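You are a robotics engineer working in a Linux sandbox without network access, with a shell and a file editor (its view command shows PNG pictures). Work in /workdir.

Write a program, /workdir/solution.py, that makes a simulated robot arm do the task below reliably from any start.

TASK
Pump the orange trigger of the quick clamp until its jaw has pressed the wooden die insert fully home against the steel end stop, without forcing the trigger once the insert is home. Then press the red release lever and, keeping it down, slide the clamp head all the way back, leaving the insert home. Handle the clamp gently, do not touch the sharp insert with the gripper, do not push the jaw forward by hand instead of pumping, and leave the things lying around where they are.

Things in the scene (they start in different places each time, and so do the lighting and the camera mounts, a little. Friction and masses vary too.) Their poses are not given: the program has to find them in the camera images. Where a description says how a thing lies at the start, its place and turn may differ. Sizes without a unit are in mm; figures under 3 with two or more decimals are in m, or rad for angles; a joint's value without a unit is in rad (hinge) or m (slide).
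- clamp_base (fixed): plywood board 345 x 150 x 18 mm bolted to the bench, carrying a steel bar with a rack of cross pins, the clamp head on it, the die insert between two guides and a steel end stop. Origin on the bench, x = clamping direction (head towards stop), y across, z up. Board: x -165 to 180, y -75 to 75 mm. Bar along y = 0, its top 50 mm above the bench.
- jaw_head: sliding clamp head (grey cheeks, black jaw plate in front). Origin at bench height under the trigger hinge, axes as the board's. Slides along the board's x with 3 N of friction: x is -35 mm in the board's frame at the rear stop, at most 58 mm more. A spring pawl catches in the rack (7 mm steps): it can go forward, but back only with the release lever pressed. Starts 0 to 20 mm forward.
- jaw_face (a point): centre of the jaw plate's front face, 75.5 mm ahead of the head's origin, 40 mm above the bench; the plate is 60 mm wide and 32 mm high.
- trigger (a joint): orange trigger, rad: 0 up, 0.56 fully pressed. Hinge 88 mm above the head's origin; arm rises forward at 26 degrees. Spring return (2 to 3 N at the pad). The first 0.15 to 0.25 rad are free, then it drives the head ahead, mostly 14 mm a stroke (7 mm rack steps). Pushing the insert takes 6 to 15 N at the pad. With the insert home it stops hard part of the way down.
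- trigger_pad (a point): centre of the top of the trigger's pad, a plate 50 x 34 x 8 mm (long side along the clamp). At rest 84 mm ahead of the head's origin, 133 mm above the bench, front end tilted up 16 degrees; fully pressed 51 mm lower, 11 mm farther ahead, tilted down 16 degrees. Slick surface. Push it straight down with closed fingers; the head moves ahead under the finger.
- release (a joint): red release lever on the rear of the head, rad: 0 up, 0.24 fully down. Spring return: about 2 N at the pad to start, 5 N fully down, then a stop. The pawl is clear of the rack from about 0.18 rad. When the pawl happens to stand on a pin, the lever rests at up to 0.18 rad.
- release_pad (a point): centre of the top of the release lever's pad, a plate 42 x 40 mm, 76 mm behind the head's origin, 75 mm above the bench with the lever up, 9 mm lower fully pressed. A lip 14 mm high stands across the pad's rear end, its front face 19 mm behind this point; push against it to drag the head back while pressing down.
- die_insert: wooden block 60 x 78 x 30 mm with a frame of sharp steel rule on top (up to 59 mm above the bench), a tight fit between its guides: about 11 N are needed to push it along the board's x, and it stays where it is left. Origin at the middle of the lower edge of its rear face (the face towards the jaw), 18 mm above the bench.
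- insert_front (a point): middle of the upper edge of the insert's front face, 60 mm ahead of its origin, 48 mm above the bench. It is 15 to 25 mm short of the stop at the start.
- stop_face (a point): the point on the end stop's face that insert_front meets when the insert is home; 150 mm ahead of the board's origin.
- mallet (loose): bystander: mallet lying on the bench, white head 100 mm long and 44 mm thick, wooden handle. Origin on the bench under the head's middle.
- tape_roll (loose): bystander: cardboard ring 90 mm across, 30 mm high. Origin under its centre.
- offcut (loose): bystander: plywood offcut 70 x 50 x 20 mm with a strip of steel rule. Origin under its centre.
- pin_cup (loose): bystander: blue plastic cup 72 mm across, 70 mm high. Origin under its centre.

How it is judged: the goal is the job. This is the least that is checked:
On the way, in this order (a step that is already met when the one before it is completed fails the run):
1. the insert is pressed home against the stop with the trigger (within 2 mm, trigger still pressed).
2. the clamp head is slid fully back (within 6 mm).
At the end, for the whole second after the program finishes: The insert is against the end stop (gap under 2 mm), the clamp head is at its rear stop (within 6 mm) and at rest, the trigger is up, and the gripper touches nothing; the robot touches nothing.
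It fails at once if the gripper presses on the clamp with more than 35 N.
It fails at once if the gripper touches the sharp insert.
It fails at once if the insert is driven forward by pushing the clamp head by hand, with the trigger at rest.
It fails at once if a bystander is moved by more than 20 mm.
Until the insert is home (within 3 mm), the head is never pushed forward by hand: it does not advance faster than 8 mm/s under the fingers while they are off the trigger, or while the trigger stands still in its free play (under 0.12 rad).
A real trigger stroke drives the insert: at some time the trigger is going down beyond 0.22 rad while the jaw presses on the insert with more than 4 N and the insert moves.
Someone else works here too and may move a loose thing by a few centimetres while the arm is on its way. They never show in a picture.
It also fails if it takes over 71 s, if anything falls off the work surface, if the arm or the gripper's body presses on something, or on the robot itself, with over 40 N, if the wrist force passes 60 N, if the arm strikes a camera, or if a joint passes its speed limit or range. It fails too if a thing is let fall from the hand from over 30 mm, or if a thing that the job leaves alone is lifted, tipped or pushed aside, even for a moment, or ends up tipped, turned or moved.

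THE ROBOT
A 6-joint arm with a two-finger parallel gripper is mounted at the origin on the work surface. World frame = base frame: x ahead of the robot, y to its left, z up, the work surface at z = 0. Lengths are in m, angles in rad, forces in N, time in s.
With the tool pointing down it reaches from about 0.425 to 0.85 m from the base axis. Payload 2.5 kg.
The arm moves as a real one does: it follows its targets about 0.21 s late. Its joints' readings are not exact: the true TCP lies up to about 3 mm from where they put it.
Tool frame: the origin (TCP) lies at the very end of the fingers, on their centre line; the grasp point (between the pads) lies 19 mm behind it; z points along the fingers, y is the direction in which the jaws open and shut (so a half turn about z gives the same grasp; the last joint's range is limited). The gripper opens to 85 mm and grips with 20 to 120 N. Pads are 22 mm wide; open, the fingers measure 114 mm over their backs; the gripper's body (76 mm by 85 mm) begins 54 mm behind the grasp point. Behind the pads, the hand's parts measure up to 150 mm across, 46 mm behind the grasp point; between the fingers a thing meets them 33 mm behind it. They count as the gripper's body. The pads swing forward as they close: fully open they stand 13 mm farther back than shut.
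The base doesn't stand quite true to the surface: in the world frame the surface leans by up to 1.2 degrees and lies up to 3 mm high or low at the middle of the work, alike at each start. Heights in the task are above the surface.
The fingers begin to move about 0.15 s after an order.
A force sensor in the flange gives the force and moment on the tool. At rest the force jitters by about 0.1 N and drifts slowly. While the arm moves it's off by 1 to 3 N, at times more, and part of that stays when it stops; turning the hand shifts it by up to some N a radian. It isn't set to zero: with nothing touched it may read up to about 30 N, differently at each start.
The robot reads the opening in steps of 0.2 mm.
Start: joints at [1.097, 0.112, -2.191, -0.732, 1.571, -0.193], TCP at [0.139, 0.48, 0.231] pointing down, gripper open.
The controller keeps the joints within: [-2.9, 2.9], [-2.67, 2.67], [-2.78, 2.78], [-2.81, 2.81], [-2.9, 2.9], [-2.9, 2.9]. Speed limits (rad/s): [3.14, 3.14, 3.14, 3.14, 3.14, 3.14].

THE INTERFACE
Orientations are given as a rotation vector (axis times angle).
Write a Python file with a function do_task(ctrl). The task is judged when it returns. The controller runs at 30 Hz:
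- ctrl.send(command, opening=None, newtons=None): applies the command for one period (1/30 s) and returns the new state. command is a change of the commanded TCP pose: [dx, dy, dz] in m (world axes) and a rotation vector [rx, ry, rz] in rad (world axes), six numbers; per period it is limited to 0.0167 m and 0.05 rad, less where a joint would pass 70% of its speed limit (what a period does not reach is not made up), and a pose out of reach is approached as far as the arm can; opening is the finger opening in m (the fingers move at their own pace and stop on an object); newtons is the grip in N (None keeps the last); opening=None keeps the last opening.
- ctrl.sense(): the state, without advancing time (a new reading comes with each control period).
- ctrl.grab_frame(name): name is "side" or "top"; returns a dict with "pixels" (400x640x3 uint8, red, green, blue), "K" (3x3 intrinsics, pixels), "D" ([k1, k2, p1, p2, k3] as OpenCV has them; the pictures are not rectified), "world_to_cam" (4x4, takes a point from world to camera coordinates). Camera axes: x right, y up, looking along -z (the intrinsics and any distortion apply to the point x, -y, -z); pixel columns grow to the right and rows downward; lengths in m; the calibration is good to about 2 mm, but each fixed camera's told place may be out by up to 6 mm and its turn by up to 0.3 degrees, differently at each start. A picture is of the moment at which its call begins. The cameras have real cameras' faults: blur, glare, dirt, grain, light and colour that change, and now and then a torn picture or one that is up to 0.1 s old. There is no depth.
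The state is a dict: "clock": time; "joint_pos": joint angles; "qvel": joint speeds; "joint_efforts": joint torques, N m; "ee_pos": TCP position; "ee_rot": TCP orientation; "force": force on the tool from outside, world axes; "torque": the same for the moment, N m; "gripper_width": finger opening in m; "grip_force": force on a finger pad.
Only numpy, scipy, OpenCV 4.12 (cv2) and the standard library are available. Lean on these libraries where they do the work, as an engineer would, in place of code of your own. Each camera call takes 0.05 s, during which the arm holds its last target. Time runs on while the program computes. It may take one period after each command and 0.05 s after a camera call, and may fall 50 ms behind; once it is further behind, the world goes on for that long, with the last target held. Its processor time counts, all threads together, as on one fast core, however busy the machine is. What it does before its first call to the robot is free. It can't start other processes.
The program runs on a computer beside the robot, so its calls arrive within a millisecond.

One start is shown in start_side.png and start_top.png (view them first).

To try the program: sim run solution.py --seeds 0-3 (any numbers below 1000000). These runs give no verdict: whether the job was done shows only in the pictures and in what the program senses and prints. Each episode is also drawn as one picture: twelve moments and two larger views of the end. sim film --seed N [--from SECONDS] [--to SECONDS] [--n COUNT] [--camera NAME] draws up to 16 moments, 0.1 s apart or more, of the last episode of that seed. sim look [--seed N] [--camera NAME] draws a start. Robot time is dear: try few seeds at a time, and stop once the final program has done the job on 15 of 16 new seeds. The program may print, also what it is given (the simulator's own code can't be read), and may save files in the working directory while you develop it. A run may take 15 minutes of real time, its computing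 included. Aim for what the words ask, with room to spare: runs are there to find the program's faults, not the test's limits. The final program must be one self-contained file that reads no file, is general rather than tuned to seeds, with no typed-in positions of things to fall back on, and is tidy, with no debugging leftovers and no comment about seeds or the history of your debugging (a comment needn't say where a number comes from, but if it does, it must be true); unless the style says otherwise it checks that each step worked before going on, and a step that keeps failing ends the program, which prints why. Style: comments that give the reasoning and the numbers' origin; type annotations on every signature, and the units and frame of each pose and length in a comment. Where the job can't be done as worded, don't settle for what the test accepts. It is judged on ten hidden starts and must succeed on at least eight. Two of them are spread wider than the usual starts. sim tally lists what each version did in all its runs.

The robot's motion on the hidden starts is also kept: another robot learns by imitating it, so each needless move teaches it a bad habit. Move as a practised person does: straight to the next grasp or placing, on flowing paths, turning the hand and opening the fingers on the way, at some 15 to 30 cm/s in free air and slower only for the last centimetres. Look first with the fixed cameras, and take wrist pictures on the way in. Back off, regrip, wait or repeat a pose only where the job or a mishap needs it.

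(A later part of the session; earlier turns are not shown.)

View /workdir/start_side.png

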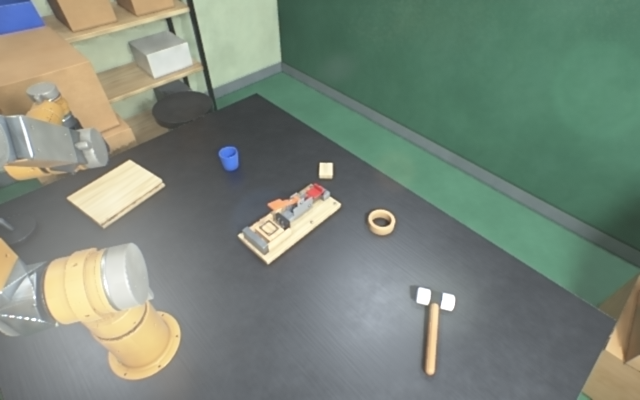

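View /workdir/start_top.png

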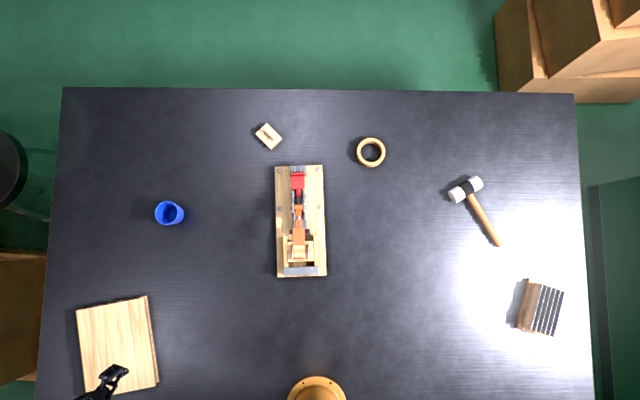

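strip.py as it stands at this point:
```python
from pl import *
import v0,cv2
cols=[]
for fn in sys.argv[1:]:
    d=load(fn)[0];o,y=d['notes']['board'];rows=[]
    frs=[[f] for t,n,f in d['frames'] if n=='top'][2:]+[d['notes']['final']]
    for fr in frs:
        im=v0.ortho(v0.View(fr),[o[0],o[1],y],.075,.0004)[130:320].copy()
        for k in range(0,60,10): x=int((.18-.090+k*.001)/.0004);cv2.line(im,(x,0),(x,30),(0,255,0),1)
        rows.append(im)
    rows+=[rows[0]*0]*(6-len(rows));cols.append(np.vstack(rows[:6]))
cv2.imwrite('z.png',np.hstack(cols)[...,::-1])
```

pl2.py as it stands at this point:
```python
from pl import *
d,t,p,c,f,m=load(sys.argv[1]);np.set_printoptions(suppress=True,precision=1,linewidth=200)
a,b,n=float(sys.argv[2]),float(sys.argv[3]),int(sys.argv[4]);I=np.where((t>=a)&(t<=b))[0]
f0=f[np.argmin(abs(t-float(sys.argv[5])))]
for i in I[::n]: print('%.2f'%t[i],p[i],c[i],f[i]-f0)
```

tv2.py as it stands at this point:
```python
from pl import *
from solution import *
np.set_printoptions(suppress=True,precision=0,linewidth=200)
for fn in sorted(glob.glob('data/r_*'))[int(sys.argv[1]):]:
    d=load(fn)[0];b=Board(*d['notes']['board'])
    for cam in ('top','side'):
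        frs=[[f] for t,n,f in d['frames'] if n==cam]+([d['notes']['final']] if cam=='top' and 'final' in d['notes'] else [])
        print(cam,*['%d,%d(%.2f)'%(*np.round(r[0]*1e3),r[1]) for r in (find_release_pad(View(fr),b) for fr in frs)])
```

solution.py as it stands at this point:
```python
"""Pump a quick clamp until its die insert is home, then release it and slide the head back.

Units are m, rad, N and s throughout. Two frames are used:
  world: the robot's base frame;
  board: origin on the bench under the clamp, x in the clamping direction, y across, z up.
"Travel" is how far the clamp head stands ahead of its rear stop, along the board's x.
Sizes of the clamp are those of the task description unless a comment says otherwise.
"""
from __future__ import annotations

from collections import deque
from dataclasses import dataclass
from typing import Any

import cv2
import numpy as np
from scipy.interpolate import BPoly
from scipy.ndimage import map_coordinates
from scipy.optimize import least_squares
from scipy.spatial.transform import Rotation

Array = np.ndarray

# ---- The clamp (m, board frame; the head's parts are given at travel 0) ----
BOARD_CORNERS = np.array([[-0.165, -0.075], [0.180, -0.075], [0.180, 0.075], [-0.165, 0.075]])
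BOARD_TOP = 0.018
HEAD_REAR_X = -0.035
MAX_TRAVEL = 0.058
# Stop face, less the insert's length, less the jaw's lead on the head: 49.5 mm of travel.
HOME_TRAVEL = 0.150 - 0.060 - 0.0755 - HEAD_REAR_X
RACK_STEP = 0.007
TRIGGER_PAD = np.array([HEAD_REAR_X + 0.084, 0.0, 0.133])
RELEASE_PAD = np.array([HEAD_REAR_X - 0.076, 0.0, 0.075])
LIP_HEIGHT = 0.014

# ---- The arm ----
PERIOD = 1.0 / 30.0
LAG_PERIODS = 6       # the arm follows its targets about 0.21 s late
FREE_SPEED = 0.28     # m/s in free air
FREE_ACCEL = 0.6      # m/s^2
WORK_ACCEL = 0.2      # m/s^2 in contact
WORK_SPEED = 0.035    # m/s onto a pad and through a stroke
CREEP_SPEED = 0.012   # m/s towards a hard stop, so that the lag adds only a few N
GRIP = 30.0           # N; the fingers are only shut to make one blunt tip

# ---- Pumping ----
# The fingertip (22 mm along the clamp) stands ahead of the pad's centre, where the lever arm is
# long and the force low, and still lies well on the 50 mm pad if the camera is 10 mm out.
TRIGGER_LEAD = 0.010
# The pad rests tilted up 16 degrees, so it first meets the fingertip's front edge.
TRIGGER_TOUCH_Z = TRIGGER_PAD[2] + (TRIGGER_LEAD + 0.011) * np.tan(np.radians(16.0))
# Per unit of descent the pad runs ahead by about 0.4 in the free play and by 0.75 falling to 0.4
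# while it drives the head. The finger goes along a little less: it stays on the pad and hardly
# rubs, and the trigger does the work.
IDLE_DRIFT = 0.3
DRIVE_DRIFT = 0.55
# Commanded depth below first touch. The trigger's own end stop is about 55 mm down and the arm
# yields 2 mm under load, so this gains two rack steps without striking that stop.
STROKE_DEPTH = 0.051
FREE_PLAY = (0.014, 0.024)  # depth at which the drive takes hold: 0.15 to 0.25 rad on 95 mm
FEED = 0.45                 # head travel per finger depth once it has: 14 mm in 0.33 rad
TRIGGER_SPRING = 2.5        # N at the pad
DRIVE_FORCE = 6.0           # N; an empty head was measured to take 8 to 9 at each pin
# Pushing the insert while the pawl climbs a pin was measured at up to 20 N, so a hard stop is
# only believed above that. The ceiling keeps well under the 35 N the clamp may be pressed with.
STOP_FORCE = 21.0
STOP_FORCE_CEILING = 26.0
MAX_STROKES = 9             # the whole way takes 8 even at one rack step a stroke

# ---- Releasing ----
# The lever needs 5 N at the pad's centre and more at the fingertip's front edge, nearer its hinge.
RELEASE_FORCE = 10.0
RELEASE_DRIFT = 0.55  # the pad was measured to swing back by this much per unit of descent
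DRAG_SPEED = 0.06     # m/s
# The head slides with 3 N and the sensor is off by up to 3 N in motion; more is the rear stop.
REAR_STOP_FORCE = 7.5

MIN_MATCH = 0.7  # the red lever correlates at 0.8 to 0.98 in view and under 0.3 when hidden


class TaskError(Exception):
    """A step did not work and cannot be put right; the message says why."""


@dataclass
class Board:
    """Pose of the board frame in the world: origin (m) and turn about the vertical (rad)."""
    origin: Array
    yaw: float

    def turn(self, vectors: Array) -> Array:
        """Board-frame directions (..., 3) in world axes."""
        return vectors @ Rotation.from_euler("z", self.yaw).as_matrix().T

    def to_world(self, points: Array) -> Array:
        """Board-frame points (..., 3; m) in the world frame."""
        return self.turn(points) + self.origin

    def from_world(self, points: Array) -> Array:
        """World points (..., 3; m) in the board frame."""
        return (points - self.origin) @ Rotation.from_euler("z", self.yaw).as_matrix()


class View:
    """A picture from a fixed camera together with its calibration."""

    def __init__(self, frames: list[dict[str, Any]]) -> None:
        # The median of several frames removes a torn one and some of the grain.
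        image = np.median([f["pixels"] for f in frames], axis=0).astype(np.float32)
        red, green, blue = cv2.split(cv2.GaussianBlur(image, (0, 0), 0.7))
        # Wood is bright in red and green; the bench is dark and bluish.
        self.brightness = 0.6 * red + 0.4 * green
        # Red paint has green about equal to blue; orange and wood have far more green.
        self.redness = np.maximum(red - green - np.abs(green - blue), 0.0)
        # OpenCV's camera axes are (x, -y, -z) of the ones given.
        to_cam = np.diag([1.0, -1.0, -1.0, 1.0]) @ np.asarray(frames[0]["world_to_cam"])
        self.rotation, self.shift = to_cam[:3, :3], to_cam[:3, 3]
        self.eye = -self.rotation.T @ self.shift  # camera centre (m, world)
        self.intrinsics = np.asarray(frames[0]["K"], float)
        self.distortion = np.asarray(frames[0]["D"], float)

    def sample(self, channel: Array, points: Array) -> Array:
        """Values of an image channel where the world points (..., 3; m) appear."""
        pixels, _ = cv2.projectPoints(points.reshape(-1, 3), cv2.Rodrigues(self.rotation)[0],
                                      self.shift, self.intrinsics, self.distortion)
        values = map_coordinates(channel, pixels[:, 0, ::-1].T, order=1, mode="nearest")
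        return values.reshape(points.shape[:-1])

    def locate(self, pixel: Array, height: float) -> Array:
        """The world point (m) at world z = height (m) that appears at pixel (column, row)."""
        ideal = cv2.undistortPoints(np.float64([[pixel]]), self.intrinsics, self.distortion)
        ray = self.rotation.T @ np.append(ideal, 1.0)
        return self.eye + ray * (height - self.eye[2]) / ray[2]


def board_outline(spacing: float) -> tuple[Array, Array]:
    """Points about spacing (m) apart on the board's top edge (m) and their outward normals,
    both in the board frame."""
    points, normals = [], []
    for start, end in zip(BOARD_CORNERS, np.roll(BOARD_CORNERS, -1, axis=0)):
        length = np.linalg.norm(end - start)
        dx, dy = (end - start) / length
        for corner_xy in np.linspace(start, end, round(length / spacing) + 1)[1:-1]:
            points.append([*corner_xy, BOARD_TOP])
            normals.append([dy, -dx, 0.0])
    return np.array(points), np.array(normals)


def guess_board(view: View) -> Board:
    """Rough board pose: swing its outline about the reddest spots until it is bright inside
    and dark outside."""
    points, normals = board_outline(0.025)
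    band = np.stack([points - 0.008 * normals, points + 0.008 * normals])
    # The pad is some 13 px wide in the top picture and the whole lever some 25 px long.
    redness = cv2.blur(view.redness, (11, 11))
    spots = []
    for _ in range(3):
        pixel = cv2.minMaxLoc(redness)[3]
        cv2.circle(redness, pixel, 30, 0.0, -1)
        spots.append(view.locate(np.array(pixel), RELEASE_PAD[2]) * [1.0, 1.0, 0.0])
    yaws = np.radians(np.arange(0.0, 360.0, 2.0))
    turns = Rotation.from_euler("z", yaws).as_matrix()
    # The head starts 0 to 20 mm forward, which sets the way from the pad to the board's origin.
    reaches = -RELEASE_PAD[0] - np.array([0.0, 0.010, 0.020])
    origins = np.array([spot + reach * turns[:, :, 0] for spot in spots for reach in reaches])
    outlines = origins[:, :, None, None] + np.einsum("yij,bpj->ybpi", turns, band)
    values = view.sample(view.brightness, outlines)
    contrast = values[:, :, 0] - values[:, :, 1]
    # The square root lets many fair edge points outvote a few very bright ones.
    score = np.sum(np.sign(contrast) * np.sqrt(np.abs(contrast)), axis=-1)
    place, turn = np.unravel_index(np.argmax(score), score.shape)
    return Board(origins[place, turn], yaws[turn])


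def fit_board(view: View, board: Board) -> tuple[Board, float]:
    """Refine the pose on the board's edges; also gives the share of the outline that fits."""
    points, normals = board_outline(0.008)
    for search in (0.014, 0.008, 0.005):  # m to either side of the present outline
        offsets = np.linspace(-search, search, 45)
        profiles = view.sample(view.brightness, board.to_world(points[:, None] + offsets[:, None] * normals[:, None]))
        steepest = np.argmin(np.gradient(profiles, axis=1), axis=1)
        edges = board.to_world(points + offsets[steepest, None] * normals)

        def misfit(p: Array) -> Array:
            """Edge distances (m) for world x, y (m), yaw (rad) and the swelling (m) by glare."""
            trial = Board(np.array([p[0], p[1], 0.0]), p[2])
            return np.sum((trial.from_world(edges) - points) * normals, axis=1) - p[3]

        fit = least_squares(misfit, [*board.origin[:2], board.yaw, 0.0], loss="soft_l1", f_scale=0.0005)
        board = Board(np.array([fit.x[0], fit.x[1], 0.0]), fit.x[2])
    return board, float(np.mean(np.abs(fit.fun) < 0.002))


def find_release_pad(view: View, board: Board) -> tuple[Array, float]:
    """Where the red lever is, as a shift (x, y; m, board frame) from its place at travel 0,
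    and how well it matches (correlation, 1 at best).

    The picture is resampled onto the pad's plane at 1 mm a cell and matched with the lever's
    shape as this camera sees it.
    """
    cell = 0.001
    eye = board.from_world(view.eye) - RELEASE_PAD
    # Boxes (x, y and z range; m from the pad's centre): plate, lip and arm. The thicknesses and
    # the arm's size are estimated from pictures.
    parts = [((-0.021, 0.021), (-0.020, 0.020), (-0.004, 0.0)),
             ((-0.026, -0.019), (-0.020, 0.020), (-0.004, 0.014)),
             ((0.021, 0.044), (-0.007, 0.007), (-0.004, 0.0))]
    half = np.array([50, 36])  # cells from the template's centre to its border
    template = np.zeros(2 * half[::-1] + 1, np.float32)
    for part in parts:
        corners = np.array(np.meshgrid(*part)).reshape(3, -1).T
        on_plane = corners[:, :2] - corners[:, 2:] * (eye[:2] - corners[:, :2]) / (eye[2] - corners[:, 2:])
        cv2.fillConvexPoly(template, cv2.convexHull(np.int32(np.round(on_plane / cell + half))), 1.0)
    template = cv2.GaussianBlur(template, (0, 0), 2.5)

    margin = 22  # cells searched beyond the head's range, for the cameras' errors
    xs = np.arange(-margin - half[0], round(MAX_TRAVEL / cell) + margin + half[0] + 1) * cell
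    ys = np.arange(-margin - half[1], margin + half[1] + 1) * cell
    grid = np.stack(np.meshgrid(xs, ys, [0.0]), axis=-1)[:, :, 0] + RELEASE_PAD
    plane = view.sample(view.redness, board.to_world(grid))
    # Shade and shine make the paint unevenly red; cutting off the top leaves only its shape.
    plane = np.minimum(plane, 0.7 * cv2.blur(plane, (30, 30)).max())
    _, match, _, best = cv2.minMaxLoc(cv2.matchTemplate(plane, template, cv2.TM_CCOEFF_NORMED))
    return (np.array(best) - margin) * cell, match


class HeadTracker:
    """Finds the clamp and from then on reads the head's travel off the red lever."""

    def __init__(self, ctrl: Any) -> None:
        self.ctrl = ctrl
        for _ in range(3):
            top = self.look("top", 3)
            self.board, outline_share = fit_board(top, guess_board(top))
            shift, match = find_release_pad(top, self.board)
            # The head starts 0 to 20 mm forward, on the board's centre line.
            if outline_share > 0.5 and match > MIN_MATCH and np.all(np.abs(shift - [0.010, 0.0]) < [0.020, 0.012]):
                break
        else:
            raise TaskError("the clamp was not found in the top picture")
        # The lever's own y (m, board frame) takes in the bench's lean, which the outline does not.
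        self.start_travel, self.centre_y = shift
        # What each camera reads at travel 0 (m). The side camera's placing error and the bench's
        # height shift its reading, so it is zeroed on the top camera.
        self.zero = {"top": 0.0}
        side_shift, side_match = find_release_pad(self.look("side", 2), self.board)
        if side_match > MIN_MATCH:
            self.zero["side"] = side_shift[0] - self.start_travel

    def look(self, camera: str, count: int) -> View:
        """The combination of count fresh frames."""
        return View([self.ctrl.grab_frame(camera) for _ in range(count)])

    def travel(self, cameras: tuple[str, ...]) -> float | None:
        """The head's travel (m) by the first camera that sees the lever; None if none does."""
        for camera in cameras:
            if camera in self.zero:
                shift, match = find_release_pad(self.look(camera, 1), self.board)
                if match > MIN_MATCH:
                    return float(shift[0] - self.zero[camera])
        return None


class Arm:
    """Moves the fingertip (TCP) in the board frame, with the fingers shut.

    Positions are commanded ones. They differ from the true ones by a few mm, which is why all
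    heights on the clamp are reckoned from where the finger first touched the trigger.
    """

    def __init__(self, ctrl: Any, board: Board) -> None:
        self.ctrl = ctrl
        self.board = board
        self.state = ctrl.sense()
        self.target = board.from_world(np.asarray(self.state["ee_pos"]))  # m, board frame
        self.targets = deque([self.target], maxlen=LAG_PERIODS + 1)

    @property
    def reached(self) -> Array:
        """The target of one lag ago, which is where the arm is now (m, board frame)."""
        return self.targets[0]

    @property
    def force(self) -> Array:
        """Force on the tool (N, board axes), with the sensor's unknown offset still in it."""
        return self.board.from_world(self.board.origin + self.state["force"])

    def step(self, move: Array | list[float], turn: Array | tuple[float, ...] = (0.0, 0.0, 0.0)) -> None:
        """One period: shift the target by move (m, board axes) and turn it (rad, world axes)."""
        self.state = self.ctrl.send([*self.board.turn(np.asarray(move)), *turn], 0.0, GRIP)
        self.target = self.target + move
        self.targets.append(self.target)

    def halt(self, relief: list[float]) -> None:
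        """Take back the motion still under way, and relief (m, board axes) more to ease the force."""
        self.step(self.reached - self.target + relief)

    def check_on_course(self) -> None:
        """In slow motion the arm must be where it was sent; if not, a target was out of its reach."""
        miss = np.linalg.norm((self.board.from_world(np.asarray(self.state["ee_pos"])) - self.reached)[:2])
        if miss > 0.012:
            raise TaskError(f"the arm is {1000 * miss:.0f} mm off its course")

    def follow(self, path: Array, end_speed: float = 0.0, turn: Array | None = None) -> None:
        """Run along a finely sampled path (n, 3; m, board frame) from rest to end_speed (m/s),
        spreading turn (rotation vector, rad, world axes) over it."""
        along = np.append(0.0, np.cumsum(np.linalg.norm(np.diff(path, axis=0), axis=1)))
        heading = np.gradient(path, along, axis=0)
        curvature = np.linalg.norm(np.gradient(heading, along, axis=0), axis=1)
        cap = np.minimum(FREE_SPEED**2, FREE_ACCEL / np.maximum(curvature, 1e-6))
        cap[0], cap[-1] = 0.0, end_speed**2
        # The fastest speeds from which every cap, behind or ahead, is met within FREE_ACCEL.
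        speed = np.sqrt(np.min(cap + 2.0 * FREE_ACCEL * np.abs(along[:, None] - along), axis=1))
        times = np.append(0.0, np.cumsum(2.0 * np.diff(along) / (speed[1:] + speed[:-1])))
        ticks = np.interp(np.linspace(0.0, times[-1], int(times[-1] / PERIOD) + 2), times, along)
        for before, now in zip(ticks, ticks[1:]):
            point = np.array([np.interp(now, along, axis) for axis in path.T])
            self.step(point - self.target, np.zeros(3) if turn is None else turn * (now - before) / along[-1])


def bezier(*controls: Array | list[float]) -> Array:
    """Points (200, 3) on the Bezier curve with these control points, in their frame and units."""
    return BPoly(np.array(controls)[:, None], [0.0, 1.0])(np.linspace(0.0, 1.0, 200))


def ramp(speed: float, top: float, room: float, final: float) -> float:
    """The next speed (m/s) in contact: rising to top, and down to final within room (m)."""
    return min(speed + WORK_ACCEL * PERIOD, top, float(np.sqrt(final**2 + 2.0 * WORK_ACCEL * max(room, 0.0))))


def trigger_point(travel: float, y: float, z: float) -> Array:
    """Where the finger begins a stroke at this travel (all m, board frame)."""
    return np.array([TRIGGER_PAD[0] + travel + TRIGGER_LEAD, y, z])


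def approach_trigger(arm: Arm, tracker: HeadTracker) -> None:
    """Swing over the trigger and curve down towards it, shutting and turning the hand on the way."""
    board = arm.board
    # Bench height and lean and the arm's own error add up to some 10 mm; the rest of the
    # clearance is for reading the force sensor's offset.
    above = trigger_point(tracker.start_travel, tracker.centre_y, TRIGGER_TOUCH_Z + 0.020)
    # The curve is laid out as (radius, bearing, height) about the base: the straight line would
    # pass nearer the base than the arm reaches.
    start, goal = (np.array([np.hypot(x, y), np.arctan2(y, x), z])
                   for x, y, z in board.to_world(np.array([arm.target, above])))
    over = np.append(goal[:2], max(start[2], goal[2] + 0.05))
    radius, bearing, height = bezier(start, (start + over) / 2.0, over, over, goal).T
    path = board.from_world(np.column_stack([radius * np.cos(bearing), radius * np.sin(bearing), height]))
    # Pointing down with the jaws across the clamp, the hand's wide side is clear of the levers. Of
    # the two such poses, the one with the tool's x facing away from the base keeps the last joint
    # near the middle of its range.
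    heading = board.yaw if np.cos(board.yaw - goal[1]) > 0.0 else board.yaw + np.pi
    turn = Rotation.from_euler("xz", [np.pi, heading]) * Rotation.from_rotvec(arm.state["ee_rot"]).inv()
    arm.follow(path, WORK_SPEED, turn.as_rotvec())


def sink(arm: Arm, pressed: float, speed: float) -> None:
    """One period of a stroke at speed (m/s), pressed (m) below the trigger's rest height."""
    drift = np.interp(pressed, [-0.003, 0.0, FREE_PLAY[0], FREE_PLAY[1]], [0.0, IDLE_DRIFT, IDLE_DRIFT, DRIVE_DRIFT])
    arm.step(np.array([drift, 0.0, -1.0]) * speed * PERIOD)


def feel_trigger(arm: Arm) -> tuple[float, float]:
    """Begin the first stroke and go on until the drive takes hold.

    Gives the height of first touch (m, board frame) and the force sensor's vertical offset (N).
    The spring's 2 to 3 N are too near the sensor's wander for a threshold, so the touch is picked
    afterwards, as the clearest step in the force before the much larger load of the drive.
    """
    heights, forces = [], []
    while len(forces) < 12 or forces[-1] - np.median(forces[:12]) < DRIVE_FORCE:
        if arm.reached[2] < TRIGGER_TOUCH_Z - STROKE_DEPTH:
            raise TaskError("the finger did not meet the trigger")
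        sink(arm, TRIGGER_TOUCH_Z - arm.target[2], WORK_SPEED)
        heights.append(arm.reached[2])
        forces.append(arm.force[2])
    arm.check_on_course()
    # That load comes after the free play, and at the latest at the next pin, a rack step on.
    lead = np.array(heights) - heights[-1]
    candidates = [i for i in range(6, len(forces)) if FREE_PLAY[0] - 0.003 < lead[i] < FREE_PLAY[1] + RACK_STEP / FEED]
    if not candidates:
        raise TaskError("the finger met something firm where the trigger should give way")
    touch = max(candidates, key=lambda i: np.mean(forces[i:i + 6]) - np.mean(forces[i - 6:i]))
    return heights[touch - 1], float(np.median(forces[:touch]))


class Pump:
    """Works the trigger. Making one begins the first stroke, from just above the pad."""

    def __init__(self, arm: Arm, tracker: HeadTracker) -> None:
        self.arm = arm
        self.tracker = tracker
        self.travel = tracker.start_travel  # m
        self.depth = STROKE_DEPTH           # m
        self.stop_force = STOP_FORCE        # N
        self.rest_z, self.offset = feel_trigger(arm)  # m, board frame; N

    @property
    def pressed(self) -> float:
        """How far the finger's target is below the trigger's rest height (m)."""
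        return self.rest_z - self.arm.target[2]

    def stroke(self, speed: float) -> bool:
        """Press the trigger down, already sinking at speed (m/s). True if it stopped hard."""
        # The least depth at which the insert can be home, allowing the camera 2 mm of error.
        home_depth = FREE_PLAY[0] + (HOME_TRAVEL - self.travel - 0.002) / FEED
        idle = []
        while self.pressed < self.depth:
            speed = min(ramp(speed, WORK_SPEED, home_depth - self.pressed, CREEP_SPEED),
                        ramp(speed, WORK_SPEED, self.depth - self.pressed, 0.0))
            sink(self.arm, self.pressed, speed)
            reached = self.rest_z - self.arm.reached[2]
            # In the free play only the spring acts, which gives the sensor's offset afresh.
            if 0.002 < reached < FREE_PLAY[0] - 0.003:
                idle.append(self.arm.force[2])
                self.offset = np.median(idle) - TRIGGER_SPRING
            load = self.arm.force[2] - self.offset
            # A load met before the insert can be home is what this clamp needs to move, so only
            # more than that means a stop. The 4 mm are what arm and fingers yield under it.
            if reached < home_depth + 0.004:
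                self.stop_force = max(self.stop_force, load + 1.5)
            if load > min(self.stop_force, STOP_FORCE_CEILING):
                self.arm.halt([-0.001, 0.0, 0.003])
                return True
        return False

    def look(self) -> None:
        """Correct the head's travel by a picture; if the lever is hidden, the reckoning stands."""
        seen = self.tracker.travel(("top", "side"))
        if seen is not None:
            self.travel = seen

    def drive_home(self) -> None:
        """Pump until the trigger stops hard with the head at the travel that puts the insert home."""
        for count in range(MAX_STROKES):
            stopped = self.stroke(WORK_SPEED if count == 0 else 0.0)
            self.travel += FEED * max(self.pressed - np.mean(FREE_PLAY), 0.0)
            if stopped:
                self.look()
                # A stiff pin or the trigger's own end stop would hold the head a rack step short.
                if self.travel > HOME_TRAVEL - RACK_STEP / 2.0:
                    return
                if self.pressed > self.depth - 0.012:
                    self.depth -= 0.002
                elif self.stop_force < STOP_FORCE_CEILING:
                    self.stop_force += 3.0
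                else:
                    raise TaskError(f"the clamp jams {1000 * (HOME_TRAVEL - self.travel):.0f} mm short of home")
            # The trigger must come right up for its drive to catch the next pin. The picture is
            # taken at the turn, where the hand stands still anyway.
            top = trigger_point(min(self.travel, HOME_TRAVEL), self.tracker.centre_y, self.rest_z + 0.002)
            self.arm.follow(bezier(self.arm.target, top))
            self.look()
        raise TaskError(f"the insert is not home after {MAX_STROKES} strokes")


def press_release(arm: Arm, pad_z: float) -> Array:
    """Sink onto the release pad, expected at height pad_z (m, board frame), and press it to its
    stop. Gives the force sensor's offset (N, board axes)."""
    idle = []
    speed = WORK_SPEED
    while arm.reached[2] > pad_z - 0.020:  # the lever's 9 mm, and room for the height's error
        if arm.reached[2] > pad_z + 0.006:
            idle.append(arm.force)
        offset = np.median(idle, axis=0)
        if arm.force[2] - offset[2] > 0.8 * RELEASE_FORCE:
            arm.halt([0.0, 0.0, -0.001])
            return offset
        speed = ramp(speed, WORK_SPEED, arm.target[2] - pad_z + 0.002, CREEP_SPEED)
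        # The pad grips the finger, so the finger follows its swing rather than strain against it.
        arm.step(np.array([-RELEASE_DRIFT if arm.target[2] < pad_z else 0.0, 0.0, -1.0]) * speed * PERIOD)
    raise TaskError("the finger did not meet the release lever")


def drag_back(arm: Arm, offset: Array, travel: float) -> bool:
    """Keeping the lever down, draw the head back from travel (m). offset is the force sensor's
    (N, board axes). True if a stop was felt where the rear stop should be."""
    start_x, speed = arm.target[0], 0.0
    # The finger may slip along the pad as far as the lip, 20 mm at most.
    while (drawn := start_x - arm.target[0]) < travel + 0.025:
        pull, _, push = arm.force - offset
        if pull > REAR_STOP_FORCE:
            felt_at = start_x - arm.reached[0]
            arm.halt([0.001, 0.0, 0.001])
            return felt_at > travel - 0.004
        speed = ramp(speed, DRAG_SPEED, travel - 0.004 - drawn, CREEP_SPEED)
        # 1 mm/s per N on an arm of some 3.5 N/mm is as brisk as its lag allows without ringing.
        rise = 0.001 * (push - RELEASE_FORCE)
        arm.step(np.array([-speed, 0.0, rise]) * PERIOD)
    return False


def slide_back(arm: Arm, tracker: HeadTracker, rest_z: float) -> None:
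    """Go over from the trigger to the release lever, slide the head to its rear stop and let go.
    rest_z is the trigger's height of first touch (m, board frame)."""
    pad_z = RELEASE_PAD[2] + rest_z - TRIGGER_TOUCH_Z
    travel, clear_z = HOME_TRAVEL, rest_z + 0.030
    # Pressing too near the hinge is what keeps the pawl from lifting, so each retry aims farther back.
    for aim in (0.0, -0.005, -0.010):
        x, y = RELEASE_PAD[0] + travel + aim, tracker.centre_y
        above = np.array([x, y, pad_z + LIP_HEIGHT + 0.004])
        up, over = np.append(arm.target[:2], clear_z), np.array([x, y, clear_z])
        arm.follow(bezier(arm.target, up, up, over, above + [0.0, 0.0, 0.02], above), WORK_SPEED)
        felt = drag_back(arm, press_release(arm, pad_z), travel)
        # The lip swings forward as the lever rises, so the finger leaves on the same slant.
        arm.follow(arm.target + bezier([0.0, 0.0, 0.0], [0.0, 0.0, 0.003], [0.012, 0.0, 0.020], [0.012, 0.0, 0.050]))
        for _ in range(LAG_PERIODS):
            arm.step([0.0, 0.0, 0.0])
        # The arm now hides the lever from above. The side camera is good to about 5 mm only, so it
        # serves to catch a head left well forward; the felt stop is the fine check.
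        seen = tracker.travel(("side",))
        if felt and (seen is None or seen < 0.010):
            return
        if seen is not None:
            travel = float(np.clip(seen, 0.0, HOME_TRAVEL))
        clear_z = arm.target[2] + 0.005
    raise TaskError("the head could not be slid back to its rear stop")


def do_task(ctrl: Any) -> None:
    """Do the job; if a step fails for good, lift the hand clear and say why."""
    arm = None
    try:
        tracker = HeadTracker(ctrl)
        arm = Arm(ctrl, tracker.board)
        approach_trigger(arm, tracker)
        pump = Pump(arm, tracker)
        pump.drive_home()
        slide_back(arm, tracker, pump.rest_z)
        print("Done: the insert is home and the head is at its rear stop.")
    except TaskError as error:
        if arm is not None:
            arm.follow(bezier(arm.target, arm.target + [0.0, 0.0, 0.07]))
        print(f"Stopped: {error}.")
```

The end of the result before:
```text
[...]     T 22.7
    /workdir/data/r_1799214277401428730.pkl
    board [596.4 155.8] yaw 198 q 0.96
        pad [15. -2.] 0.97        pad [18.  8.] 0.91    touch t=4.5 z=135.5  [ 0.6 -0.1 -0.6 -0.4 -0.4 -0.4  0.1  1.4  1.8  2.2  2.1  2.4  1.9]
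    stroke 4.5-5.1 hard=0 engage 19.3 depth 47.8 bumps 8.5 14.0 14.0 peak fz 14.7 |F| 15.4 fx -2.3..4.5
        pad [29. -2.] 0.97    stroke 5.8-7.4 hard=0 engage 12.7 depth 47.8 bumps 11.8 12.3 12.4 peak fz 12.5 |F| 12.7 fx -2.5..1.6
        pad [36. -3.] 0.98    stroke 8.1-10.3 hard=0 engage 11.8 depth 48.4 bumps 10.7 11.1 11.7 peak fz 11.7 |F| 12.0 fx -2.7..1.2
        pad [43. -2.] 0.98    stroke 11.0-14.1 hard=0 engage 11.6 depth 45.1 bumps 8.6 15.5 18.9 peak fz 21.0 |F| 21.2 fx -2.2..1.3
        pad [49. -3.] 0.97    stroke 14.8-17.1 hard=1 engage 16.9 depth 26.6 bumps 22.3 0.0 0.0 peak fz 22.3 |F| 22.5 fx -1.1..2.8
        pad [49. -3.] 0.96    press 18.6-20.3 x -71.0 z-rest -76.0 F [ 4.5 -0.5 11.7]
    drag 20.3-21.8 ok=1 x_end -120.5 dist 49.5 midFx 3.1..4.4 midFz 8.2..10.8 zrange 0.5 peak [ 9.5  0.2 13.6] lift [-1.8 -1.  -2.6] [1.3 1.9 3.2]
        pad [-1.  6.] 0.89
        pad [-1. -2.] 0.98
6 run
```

```bash
cd /workdir; python3 strip.py data/r_1799214247666508982.pkl data/r_1799214246284922434.pkl; python3 pl2.py data/r_1799214255689027574.pkl 6.6 11.6 2 6.6;  echo; python3 pl2.py data/r_1799214246284922434.pkl 3.9 5.5 2 3.8
```

View /workdir/z.png

```text
6.60 [ 94.4  -4.1 135.3] [ 93.5  -3.  139.8] [0. 0. 0.]
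6.67 [ 93.9  -4.2 138.4] [ 93.6  -3.  138.7] [ 0.3 -1.  -0.4]
6.73 [ 93.5  -4.3 140. ] [ 94.2  -3.  136.7] [-0.2 -0.9 -0.6]
6.80 [ 93.4  -4.3 140.3] [ 94.9  -3.  134.3] [-0.2 -0.9  0.1]
6.87 [ 93.5  -4.3 140. ] [ 95.6  -3.  132. ] [ 0.8 -1.2  0.3]
6.93 [ 93.3  -4.  139.3] [ 96.3  -3.  129.7] [ 0.7 -0.5  0.5]
7.00 [ 93.7  -4.2 137.5] [ 97.   -3.  127.3] [0.5 0.1 0.6]
7.07 [ 94.4  -4.4 135.2] [ 97.7  -3.  125. ] [0.6 0.1 0.6]
7.13 [ 95.2  -4.4 132.8] [ 98.4  -3.  122.7] [ 0.1 -1.1  1.4]
7.20 [ 95.9  -4.4 130.4] [ 99.2  -3.  120.3] [-0.1 -0.9  1.5]
7.27 [ 96.3  -4.1 128.6] [100.1  -3.  118. ] [ 1.3 -2.6  6.1]
7.33 [ 96.5  -3.6 127.1] [101.2  -3.  115.7] [ 1.4 -3.6  8.2]
7.40 [ 98.1  -4.1 123.7] [102.4  -3.  113.3] [-0.6 -1.  -0.3]
7.47 [ 99.1  -4.2 121.2] [103.7  -3.  111. ] [-0.6 -0.4  0. ]
7.53 [100.3  -4.3 118.8] [105.   -3.  108.7] [-0.5 -0.8  0.3]
7.60 [101.5  -4.2 116.6] [106.3  -3.  106.3] [-0.8 -1.5  0.7]
7.67 [102.6  -4.1 114.3] [107.6  -3.  104. ] [-0.8 -0.9  0.5]
7.73 [103.8  -4.1 112.1] [108.9  -3.  101.7] [-0.6 -0.8  1.7]
7.80 [104.4  -3.8 110.5] [110.1  -3.   99.3] [-1.8 -2.9  5.7]
7.87 [105.6  -3.7 108.4] [111.4  -3.   97. ] [-0.8 -2.8  6. ]
7.93 [107.2  -3.7 105.8] [112.7  -3.   94.7] [-0.1 -2.5  5. ]
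8.00 [108.2  -3.6 103.7] [114.   -3.   92.3] [ 0.1 -3.   6.4]
8.07 [109.1  -3.5 101.6] [115.3  -3.   90. ] [-0.7 -3.2  8.1]
8.13 [110.2  -3.4  99.4] [116.4  -3.   87.9] [-1.4 -3.4  8.5]
8.20 [111.3  -3.3  97.3] [117.   -3.   86.9] [-1.3 -3.4  9. ]
8.27 [112.5  -3.2  95.2] [116.6  -3.   88.1] [-0.9 -3.1  6.5]
8.33 [113.8  -3.3  93.4] [115.6  -3.   91.6] [-1.2 -1.9  5.3]
8.40 [114.   -3.3  93.3] [113.9  -3.   97.5] [-0.8 -2.5  5.1]
8.47 [114.6  -3.6  94.1] [111.5  -3.  105.7] [-0.7 -0.4  2.3]
8.53 [115.1  -4.4  96.3] [108.4  -3.  116.2] [ 0.8 -0.3 -1.8]
8.60 [113.8  -4.7 101.7] [105.7  -3.  125.6] [-0.1 -0.9 -1.7]
8.67 [111.3  -4.4 109.7] [103.6  -3.  132.6] [ 0.8 -0.5 -0.2]
8.73 [108.4  -4.  118.4] [102.2  -3.  137.3] [-0.3 -1.2 -0.2]
8.80 [106.   -3.9 126.1] [101.5  -3.  139.7] [-0.9 -1.5 -0.8]
8.92 [103.1  -3.7 136. ] [101.5  -3.  139.8] [-1.  -0.5 -0.3]
8.98 [102.3  -3.8 138.9] [101.6  -3.  138.7] [-1.2 -1.1 -0.6]
9.05 [101.8  -4.  140.3] [102.2  -3.  136.7] [-0.9 -0.4 -0.7]
9.12 [101.6  -4.  140.5] [102.9  -3.  134.3] [-0.6 -0.6  0.1]
9.18 [101.7  -4.  140.2] [103.6  -3.  132. ] [ 0.6 -0.9  0.6]
9.25 [101.5  -3.8 139.4] [104.3  -3.  129.7] [ 0.5 -1.4  0.4]
9.32 [101.8  -4.  137.5] [105.   -3.  127.3] [ 0.3 -1.   1.3]
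9.38 [102.4  -4.3 135.2] [105.7  -3.  125. ] [-0.7 -1.   0.7]
9.45 [103.2  -4.4 132.8] [106.4  -3.  122.7] [ 0.2 -1.   1.1]
9.52 [103.9  -4.3 130.5] [107.2  -3.  120.3] [ 1.2 -1.5  2.1]
9.58 [104.3  -4.  128.7] [108.1  -3.  118. ] [ 0.1 -1.8  1.1]
9.65 [105.4  -4.2 125.9] [109.2  -3.  115.7] [-0.4 -0.3  0.3]
9.72 [106.2  -4.2 123.6] [110.5  -3.  113.3] [-1.4 -1.   0.5]
9.78 [107.3  -4.2 121.2] [111.7  -3.  111. ] [-0.7 -1.6 -0.3]
9.85 [108.5  -4.2 118.8] [113.   -3.  108.7] [-1.2 -1.2  0.1]
9.92 [109.5  -4.1 116.6] [114.3  -3.  106.3] [-1.4 -1.5  0.8]
9.98 [110.7  -4.  114.3] [115.6  -3.  104. ] [-1.2 -2.1  0.4]
10.05 [111.6  -3.9 112.3] [116.9  -3.  101.7] [-1.7 -2.6  3.7]
10.12 [112.2  -3.7 110.7] [118.2  -3.   99.3] [-0.5 -3.5  7.4]
10.18 [113.7  -3.7 108.3] [119.4  -3.   97.1] [-0.1 -2.8  6.7]
10.25 [115.2  -3.7 105.7] [120.   -3.   95.9] [ 0.6 -2.5  4.3]
10.32 [116.1  -3.7 103.8] [120.5  -3.   95.1] [-0.  -3.3  6.3]
10.38 [116.8  -3.6 102.3] [120.9  -3.   94.3] [ 0.  -3.2  6.7]
10.45 [117.4  -3.6 101. ] [121.4  -3.   93.5] [-0.2 -2.9  6.8]
10.52 [117.9  -3.6 100. ] [121.8  -3.   92.7] [ 0.4 -3.1  7.6]
10.58 [118.3  -3.6  99.2] [122.2  -3.   91.9] [ 0.6 -3.   8. ]
10.65 [118.7  -3.6  98.4] [122.7  -3.   91.1] [ 0.6 -3.2  7.9]
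10.72 [119.   -3.5  97.6] [123.1  -3.   90.3] [-0.3 -3.3  8.2]
10.78 [119.4  -3.5  96.9] [123.6  -3.   89.5] [-0.1 -3.3  8.5]
10.85 [120.   -3.5  96. ] [124.   -3.   88.7] [-0.4 -3.7  7.7]
10.92 [120.6  -3.5  95. ] [124.4  -3.   87.9] [-1.4 -3.1  6.4]
10.98 [121.1  -3.4  94.1] [124.9  -3.   87.1] [-1.6 -2.5  6.1]
11.05 [121.5  -3.4  93.3] [124.9  -3.   87.2] [-1.8 -2.2  6.2]
11.12 [122.   -3.4  92.6] [124.2  -3.   89.5] [-1.6 -1.5  6.1]
11.18 [122.2  -3.3  92.4] [122.7  -3.   94.2] [-1.4 -1.7  5.4]
11.25 [122.6  -3.5  92.9] [120.5  -3.  101.3] [-1.5 -0.6  4. ]
11.32 [123.2  -4.1  94.4] [117.6  -3.  110.7] [-0.9 -1.4  0.2]
11.38 [122.4  -4.7  98.5] [114.3  -3.  121.2] [-0.2 -1.4 -1.9]
11.45 [120.2  -4.7 105.4] [111.8  -3.  129.4] [ 0.2 -1.  -1.1]
11.52 [117.2  -4.2 114. ] [109.9  -3.  135.3] [ 1.3 -1.1  0.4]
11.58 [114.4  -4.  122.3] [108.8  -3.  138.8] [-1.1 -1.1 -0.7]

3.90 [ 66.5  -3.3 134.5] [ 69.8  -2.  124. ] [ 0.9 -0.4  1.1]
3.97 [ 66.7  -3.3 132.7] [ 70.6  -2.  121.7] [ 0.5 -1.1  1.9]
4.03 [ 67.5  -3.2 130.2] [ 71.5  -2.  119.3] [ 1.1 -1.1  1.9]
4.10 [ 68.5  -3.2 127.7] [ 72.6  -2.  117. ] [ 1.3 -1.   1.4]
4.17 [ 69.4  -3.1 125.2] [ 73.8  -2.  114.7] [ 1.2 -0.9  2.3]
4.23 [ 69.9  -3.  123.4] [ 75.1  -2.  112.3] [ 0.8 -0.3  4.2]
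4.30 [ 71.2  -2.9 120.8] [ 76.4  -2.  110. ] [ 0.6 -0.1  2.5]
4.37 [ 72.8  -3.  118. ] [ 77.6  -2.  107.7] [1.  0.1 2.9]
4.43 [ 73.7  -2.9 116.1] [ 78.9  -2.  105.3] [ 1.3 -1.   5.3]
4.50 [ 74.6  -2.8 114. ] [ 80.2  -2.  103. ] [ 1.1 -1.1  6.1]
4.57 [ 75.8  -2.8 111.8] [ 81.5  -2.  100.7] [ 0.9 -0.4  7.1]
4.63 [ 76.9  -2.8 109.6] [82.8 -2.  98.3] [1.4 0.  5.8]
4.70 [ 78.9  -2.8 106.6] [84.1 -2.  96. ] [ 1.5 -0.4  4.7]
4.77 [ 80.2  -2.8 104.2] [85.3 -2.  93.7] [ 0.9 -0.2  3.5]
4.83 [ 81.8  -3.  101.5] [86.6 -2.  91.3] [0.1 0.1 2.2]
4.90 [82.6 -2.9 99.6] [87.9 -2.  89. ] [1.  0.2 5.6]
4.97 [83.6 -2.9 97.6] [89.2 -2.  86.7] [ 2.8 -0.6  7.8]
5.03 [84.8 -2.8 95.4] [90.5 -2.  84.3] [ 3.1 -1.3  7.7]
5.10 [86.  -2.8 93.3] [91.6 -2.  82.2] [ 3.1 -1.1  8.1]
5.17 [87.7 -2.8 90.4] [92.2 -2.  81.1] [ 1.2 -0.3  3.3]
5.23 [88.9 -2.8 88.1] [91.9 -2.  82.3] [1.  0.2 3.4]
5.30 [90.3 -3.  86.2] [91.1 -2.  85.8] [0.9 0.  1.5]
5.37 [90.6 -3.2 86.1] [89.7 -2.  91.7] [1.8 0.1 1.8]
5.43 [90.9 -3.2 87.2] [87.7 -2.  99.9] [ 1.1 -0.3  0.6]
5.50 [90.9 -3.3 90.4] [ 85.2  -2.  110.4] [ 0.9 -0.6 -0.5]
```

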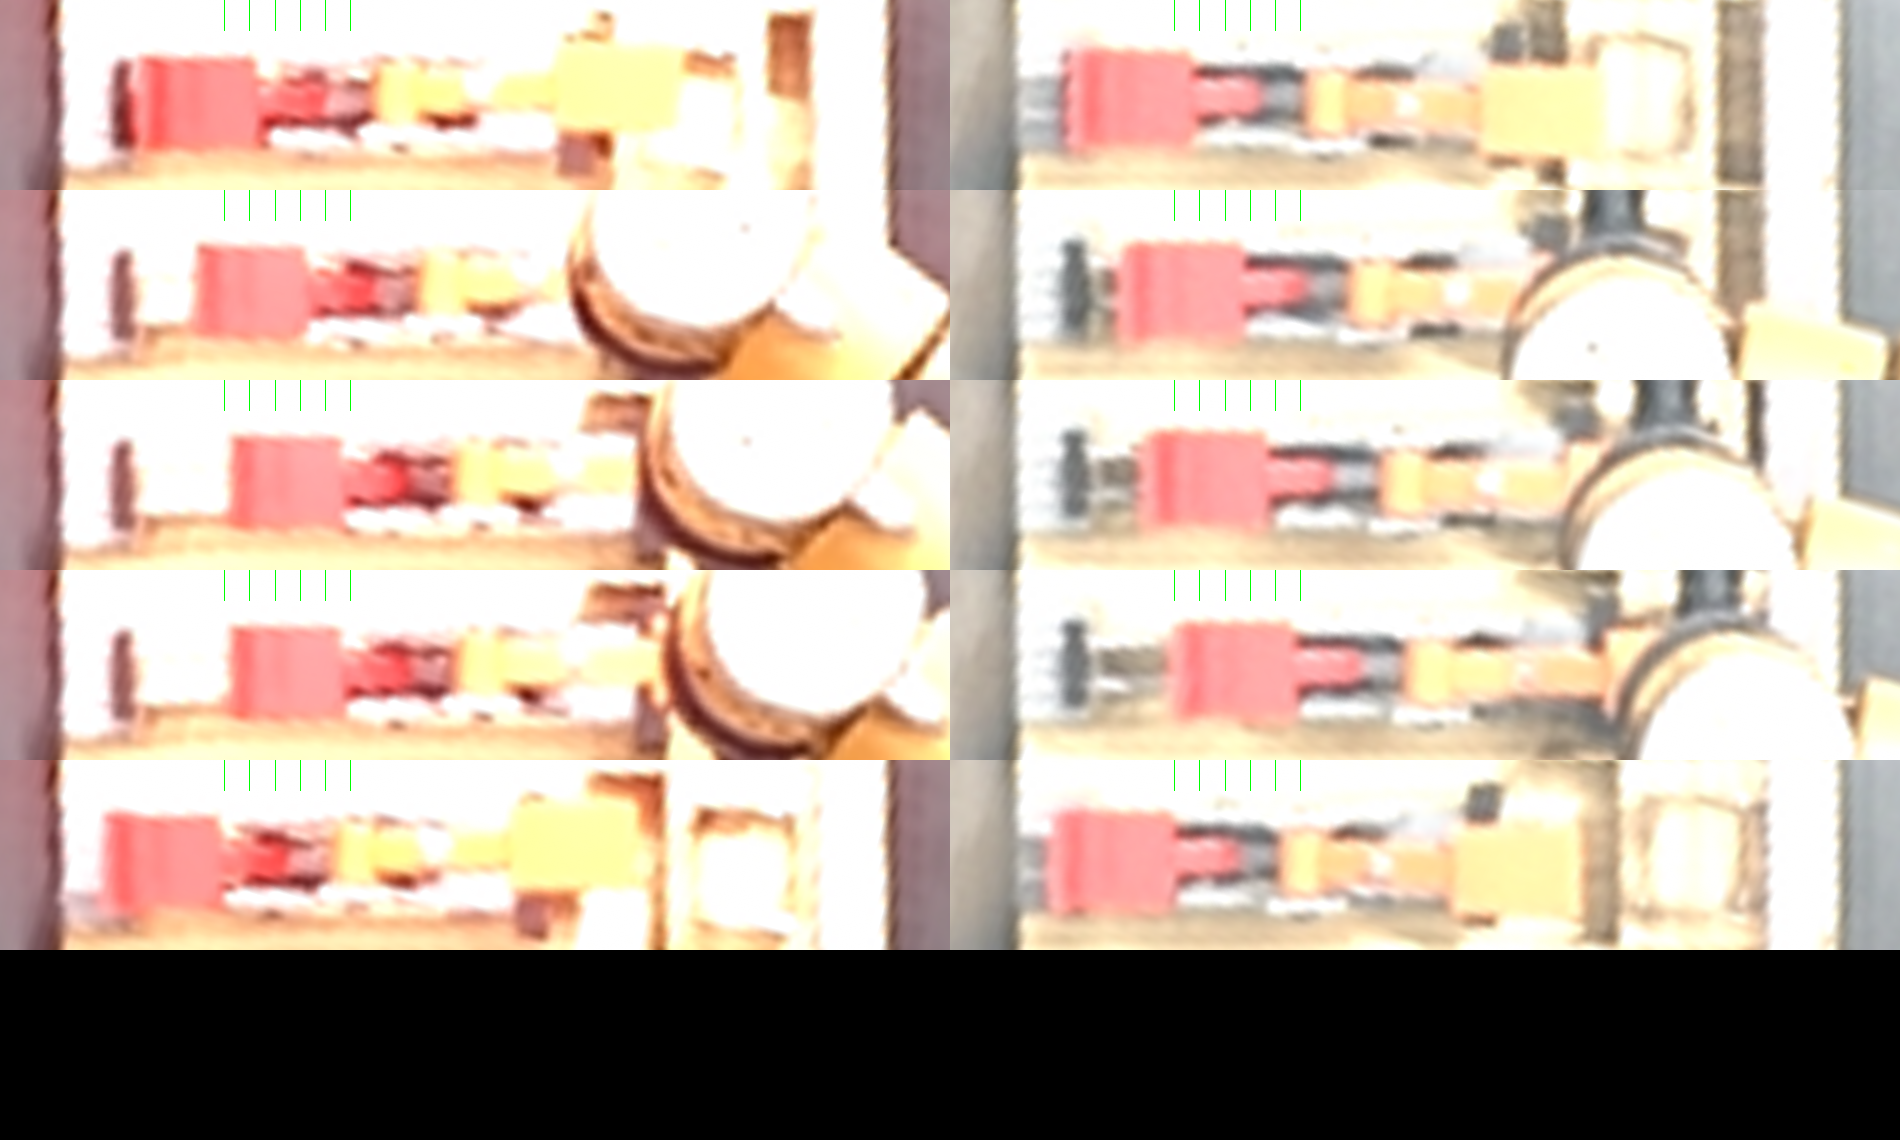

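```bash
cd /workdir; python3 tv2.py 9; python3 - <<'E'
s=open('head.py').read()
s=s.replace('''    template = cv2.GaussianBlur(template, (0, 0), 2.5)
''','''    # The lip's end is left out: it swings most when the pawl stands on a pin, and a red haze in
    # the lens makes the shadow behind it look like paint.
    rear = 12  # cells kept behind the pad's centre
    template = cv2.GaussianBlur(template, (0, 0), 2.5)[:, half[0] - rear:]
''').replace("np.arange(-margin - half[0], round","np.arange(-margin - rear, round")
open('head2.py','w').write(s)
E
cat head2.py body.py > solution.py; echo; python3 tv2.py 0
```

```text
top 6,-2(0.95) 6,-2(0.96) 6,-2(0.96) 27,-2(0.96) 37,-2(0.96) 49,-2(0.96) 0,-2(0.96)
side 7,10(0.93) 7,10(0.93) -5,7(0.92)
top 7,-4(0.88) 7,-4(0.88) 7,-4(0.88) 36,-3(0.88) 50,-3(0.88) 49,-3(0.88) 0,-4(0.85)
side 23,2(0.94) 23,2(0.94) 4,-1(0.94)
top 5,-2(0.98) 5,-2(0.98) 5,-2(0.98) 20,-2(0.98) 34,-3(0.97) 48,-3(0.97) 48,-3(0.97) -2,-2(0.98)
side 6,1(0.94) 6,1(0.94) -1,1(0.93)
top 20,-3(0.98) 20,-3(0.98) 20,-3(0.98) 28,-3(0.98) 35,-3(0.98) 42,-3(0.98) 49,-3(0.99) 49,-3(0.99) -1,-3(0.98)
side 10,-8(0.97) 10,-8(0.97) -9,-6(0.94)
top 12,-3(0.98) 12,-3(0.96) 12,-3(0.98) 28,-3(0.98) 36,-4(0.98) 50,-4(0.97) 0,-3(0.98)
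side 17,6(0.94) 17,6(0.94) 3,6(0.93)
top 15,-3(0.97) 15,-2(0.97) 16,-3(0.97) 29,-2(0.97) 36,-3(0.98) 43,-2(0.98) 49,-3(0.97) 49,-3(0.96) -1,-2(0.98)
side 18,8(0.90) 18,8(0.91) -1,6(0.89)

top 16,-3(0.98) 16,-3(0.98) 16,-3(0.98) 29,-3(0.98) 36,-3(0.98)
side 18,9(0.92) 18,9(0.92) 18,9(0.92) 32,8(0.89) 38,7(0.89)
top 16,-3(0.98) 16,-3(0.98) 16,-3(0.98) 29,-3(0.98) 42,-3(0.98) 49,-3(0.97) 41,-13(1.00)
side 18,9(0.92) 18,9(0.92) 18,9(0.92) 32,8(0.89) 45,8(0.90) 53,8(0.88) 3,8(0.90)
top 16,-3(0.98) 16,-3(0.98) 16,-3(0.98) 29,-3(0.98) 39,-3(0.98) 49,-3(0.98)
side 18,9(0.92) 18,9(0.92)
top 14,-3(0.99) 14,-3(0.99) 13,-3(0.98) 28,-3(0.99) 41,-2(0.98) 49,-2(0.98)
side 11,-3(0.91) 10,-3(0.91) -4,-3(0.88)
top 10,-1(0.94) 10,-1(0.94) 10,0(0.94) 17,0(0.98) 32,0(0.97) 44,0(0.98) 49,-1(0.98)
side 8,20(0.94) 8,20(0.94) 1,21(0.94)
top 16,-3(0.98) 16,-3(0.98) 16,-3(0.98) 29,-3(0.98) 43,-3(0.98) 49,-3(0.98) 2,-3(0.98)
side 18,9(0.92) 18,9(0.92) 3,8(0.90)
top 14,-3(0.99) 14,-3(0.99) 13,-3(0.98) 29,-2(0.98) 42,-2(0.98) 49,-2(0.98) 0,-2(0.98)
side 10,-3(0.91) 11,-3(0.91) -3,-3(0.88)
top 10,-1(0.94) 10,-1(0.94) 10,0(0.94) 22,0(0.98) 31,0(0.97) 45,0(0.98) 49,-1(0.98) 4,0(0.95)
side 8,20(0.94) 8,20(0.94) 1,21(0.94)
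top 2,-3(0.97) 2,-3(0.97) 2,-3(0.97) 15,-3(0.98) 29,-3(0.97) 40,-3(0.97) 50,-3(0.97) 2,-3(0.97)
side -2,2(0.92) -2,2(0.92) -3,2(0.93)
top 10,-2(0.96) 10,-2(0.96) 10,-2(0.96) 30,-2(0.96) 40,-2(0.96) 51,-2(0.96) 3,-2(0.97)
side 4,10(0.92) 4,10(0.92) -6,7(0.92)
top 13,-4(0.86) 13,-4(0.86) 13,-4(0.86) 30,-3(0.86) 45,-3(0.86) 44,-3(0.86) -3,-4(0.86)
side 20,2(0.94) 20,2(0.94) 5,0(0.93)
top 8,-2(0.98) 8,-2(0.98) 8,-2(0.98) 22,-2(0.98) 36,-3(0.98) 50,-2(0.98) 51,-3(0.98) 1,-2(0.98)
side 1,1(0.95) 1,1(0.95) -6,1(0.95)
top 21,-3(0.99) 21,-3(0.99) 21,-3(0.99) 29,-3(0.98) 37,-3(0.98) 43,-3(0.98) 49,-3(0.99) 50,-3(0.99) 0,-3(0.99)
side 9,-7(0.97) 9,-7(0.97) -12,-7(0.96)
top 15,-3(0.98) 15,-3(0.96) 14,-3(0.99) 29,-3(0.98) 37,-4(0.98) 51,-4(0.96) 1,-3(0.98)
side 11,6(0.96) 11,6(0.96) -2,6(0.95)
top 18,-3(0.97) 18,-2(0.97) 18,-3(0.98) 31,-2(0.98) 38,-2(0.98) 44,-3(0.98) 50,-2(0.97) 51,-3(0.97) 1,-3(0.98)
side 12,8(0.91) 12,8(0.91) -7,5(0.90)
```

```bash
cd /workdir; python3 - <<'E'
s=open('head.py').read()
s=s.replace('''    # Shade and shine make the paint unevenly red; cutting off the top leaves only its shape.
    plane = np.minimum(plane, 0.7 * cv2.blur(plane, (30, 30)).max())
''','''    # The reddest 30 mm square is the pad. With no red in sight, a correlation would mean nothing.
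    paint = cv2.blur(plane, (30, 30)).max()
    if paint < MIN_REDNESS:
        return np.zeros(2), 0.0
    # Shade and shine make the paint unevenly red; cutting off the top leaves only its shape.
    plane = np.minimum(plane, 0.7 * paint)
''')
s=s.replace("MIN_MATCH = 0.7  # the red lever correlates at 0.8 to 0.98 in view and under 0.3 when hidden\n","# ---- Seeing ----\nMIN_MATCH = 0.7     # the red lever was measured to correlate at 0.85 to 0.99 when in view\nMIN_REDNESS = 15.0  # grey levels\n")
open('head.py','w').write(s)
s=s.replace("np.maximum(red - green - np.abs(green - blue), 0.0)","np.maximum(red - green - np.abs(green - blue), 0.0) * red / 255").replace("MIN_REDNESS = 15.0","MIN_REDNESS = 5.0")
open('head2.py','w').write(s)
E
cat head2.py body.py > solution.py; python3 tv2.py 0; cat head.py body.py > solution.py; python3 tv2.py 1 | head -1
```

```text
top 14,-2(0.99) 14,-2(0.99) 14,-2(0.99) 28,-3(0.98) 35,-3(0.98)
side 25,10(0.90) 25,10(0.90) 25,10(0.90) 37,8(0.89) 45,8(0.89)
top 14,-2(0.99) 14,-2(0.99) 14,-2(0.99) 28,-3(0.98) 42,-3(0.97) 49,-3(0.97) 0,0(0.00)
side 25,10(0.90) 25,10(0.90) 25,10(0.90) 37,8(0.89) 52,9(0.88) 59,8(0.88) 9,8(0.90)
top 14,-2(0.99) 14,-2(0.99) 14,-2(0.99) 28,-3(0.98) 38,-2(0.98) 49,-3(0.97)
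side 25,10(0.90) 25,10(0.90)
top 13,-2(0.98) 13,-2(0.98) 13,-2(0.98) 28,-3(0.97) 40,-3(0.97) 49,-3(0.97)
side 15,-3(0.91) 15,-3(0.91) 4,-3(0.87)
top 6,0(0.96) 6,0(0.96) 6,0(0.96) 16,0(0.98) 30,0(0.98) 43,0(0.98) 49,-1(0.98)
side 13,19(0.92) 13,19(0.92) 8,20(0.91)
top 14,-2(0.99) 14,-2(0.99) 14,-2(0.99) 28,-3(0.98) 42,-3(0.97) 49,-2(0.97) 0,-2(0.98)
side 25,10(0.90) 25,10(0.90) 9,8(0.89)
top 13,-2(0.98) 13,-2(0.98) 13,-2(0.98) 28,-3(0.98) 42,-2(0.98) 49,-3(0.97) -1,-2(0.98)
side 15,-3(0.91) 15,-3(0.91) 4,-3(0.87)
top 6,0(0.96) 6,0(0.96) 6,0(0.96) 20,0(0.98) 30,0(0.98) 44,0(0.98) 49,-1(0.98) 0,0(0.97)
side 13,19(0.92) 13,19(0.92) 8,20(0.91)
top -1,-3(0.99) -1,-3(0.98) -1,-3(0.99) 12,-3(0.99) 27,-3(0.99) 37,-3(0.99) 48,-3(0.98) -1,-3(0.98)
side 2,2(0.92) 2,2(0.92) 2,2(0.90)
top 6,-2(0.97) 6,-2(0.97) 6,-2(0.97) 27,-2(0.97) 37,-2(0.97) 49,-2(0.97) 0,-2(0.98)
side 8,10(0.92) 8,10(0.92) -3,7(0.93)
top 9,-4(0.89) 9,-4(0.89) 9,-4(0.89) 36,-3(0.88) 50,-3(0.89) 50,-3(0.89) 0,-4(0.88)
side 23,2(0.94) 24,2(0.94) 6,0(0.94)
top 6,-2(0.99) 6,-2(0.99) 6,-2(0.99) 20,-2(0.99) 34,-2(0.99) 48,-2(0.99) 48,-3(0.99) -1,-2(0.99)
side 6,0(0.93) 6,0(0.93) 0,1(0.91)
top 20,-2(0.99) 20,-2(0.99) 20,-2(0.99) 27,-3(0.99) 35,-3(0.99) 41,-3(0.99) 48,-2(0.99) 48,-3(0.99) -2,-2(0.99)
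side 10,-8(0.96) 10,-8(0.96) -8,-6(0.92)
top 12,-3(0.99) 12,-3(0.98) 12,-3(0.98) 27,-3(0.98) 36,-3(0.98) 49,-4(0.98) -1,-3(0.99)
side 18,6(0.91) 17,6(0.91) 4,6(0.89)
top 16,-3(0.98) 16,-2(0.98) 16,-2(0.99) 28,-2(0.98) 36,-2(0.98) 43,-2(0.99) 48,-3(0.98) 49,-3(0.98) -1,-2(0.98)
side 19,9(0.90) 19,9(0.90) 0,6(0.88)
top 14,-3(0.98) 14,-3(0.98) 14,-3(0.98) 28,-3(0.98) 43,-3(0.98) 49,-3(0.98) 0,0(0.00)
```

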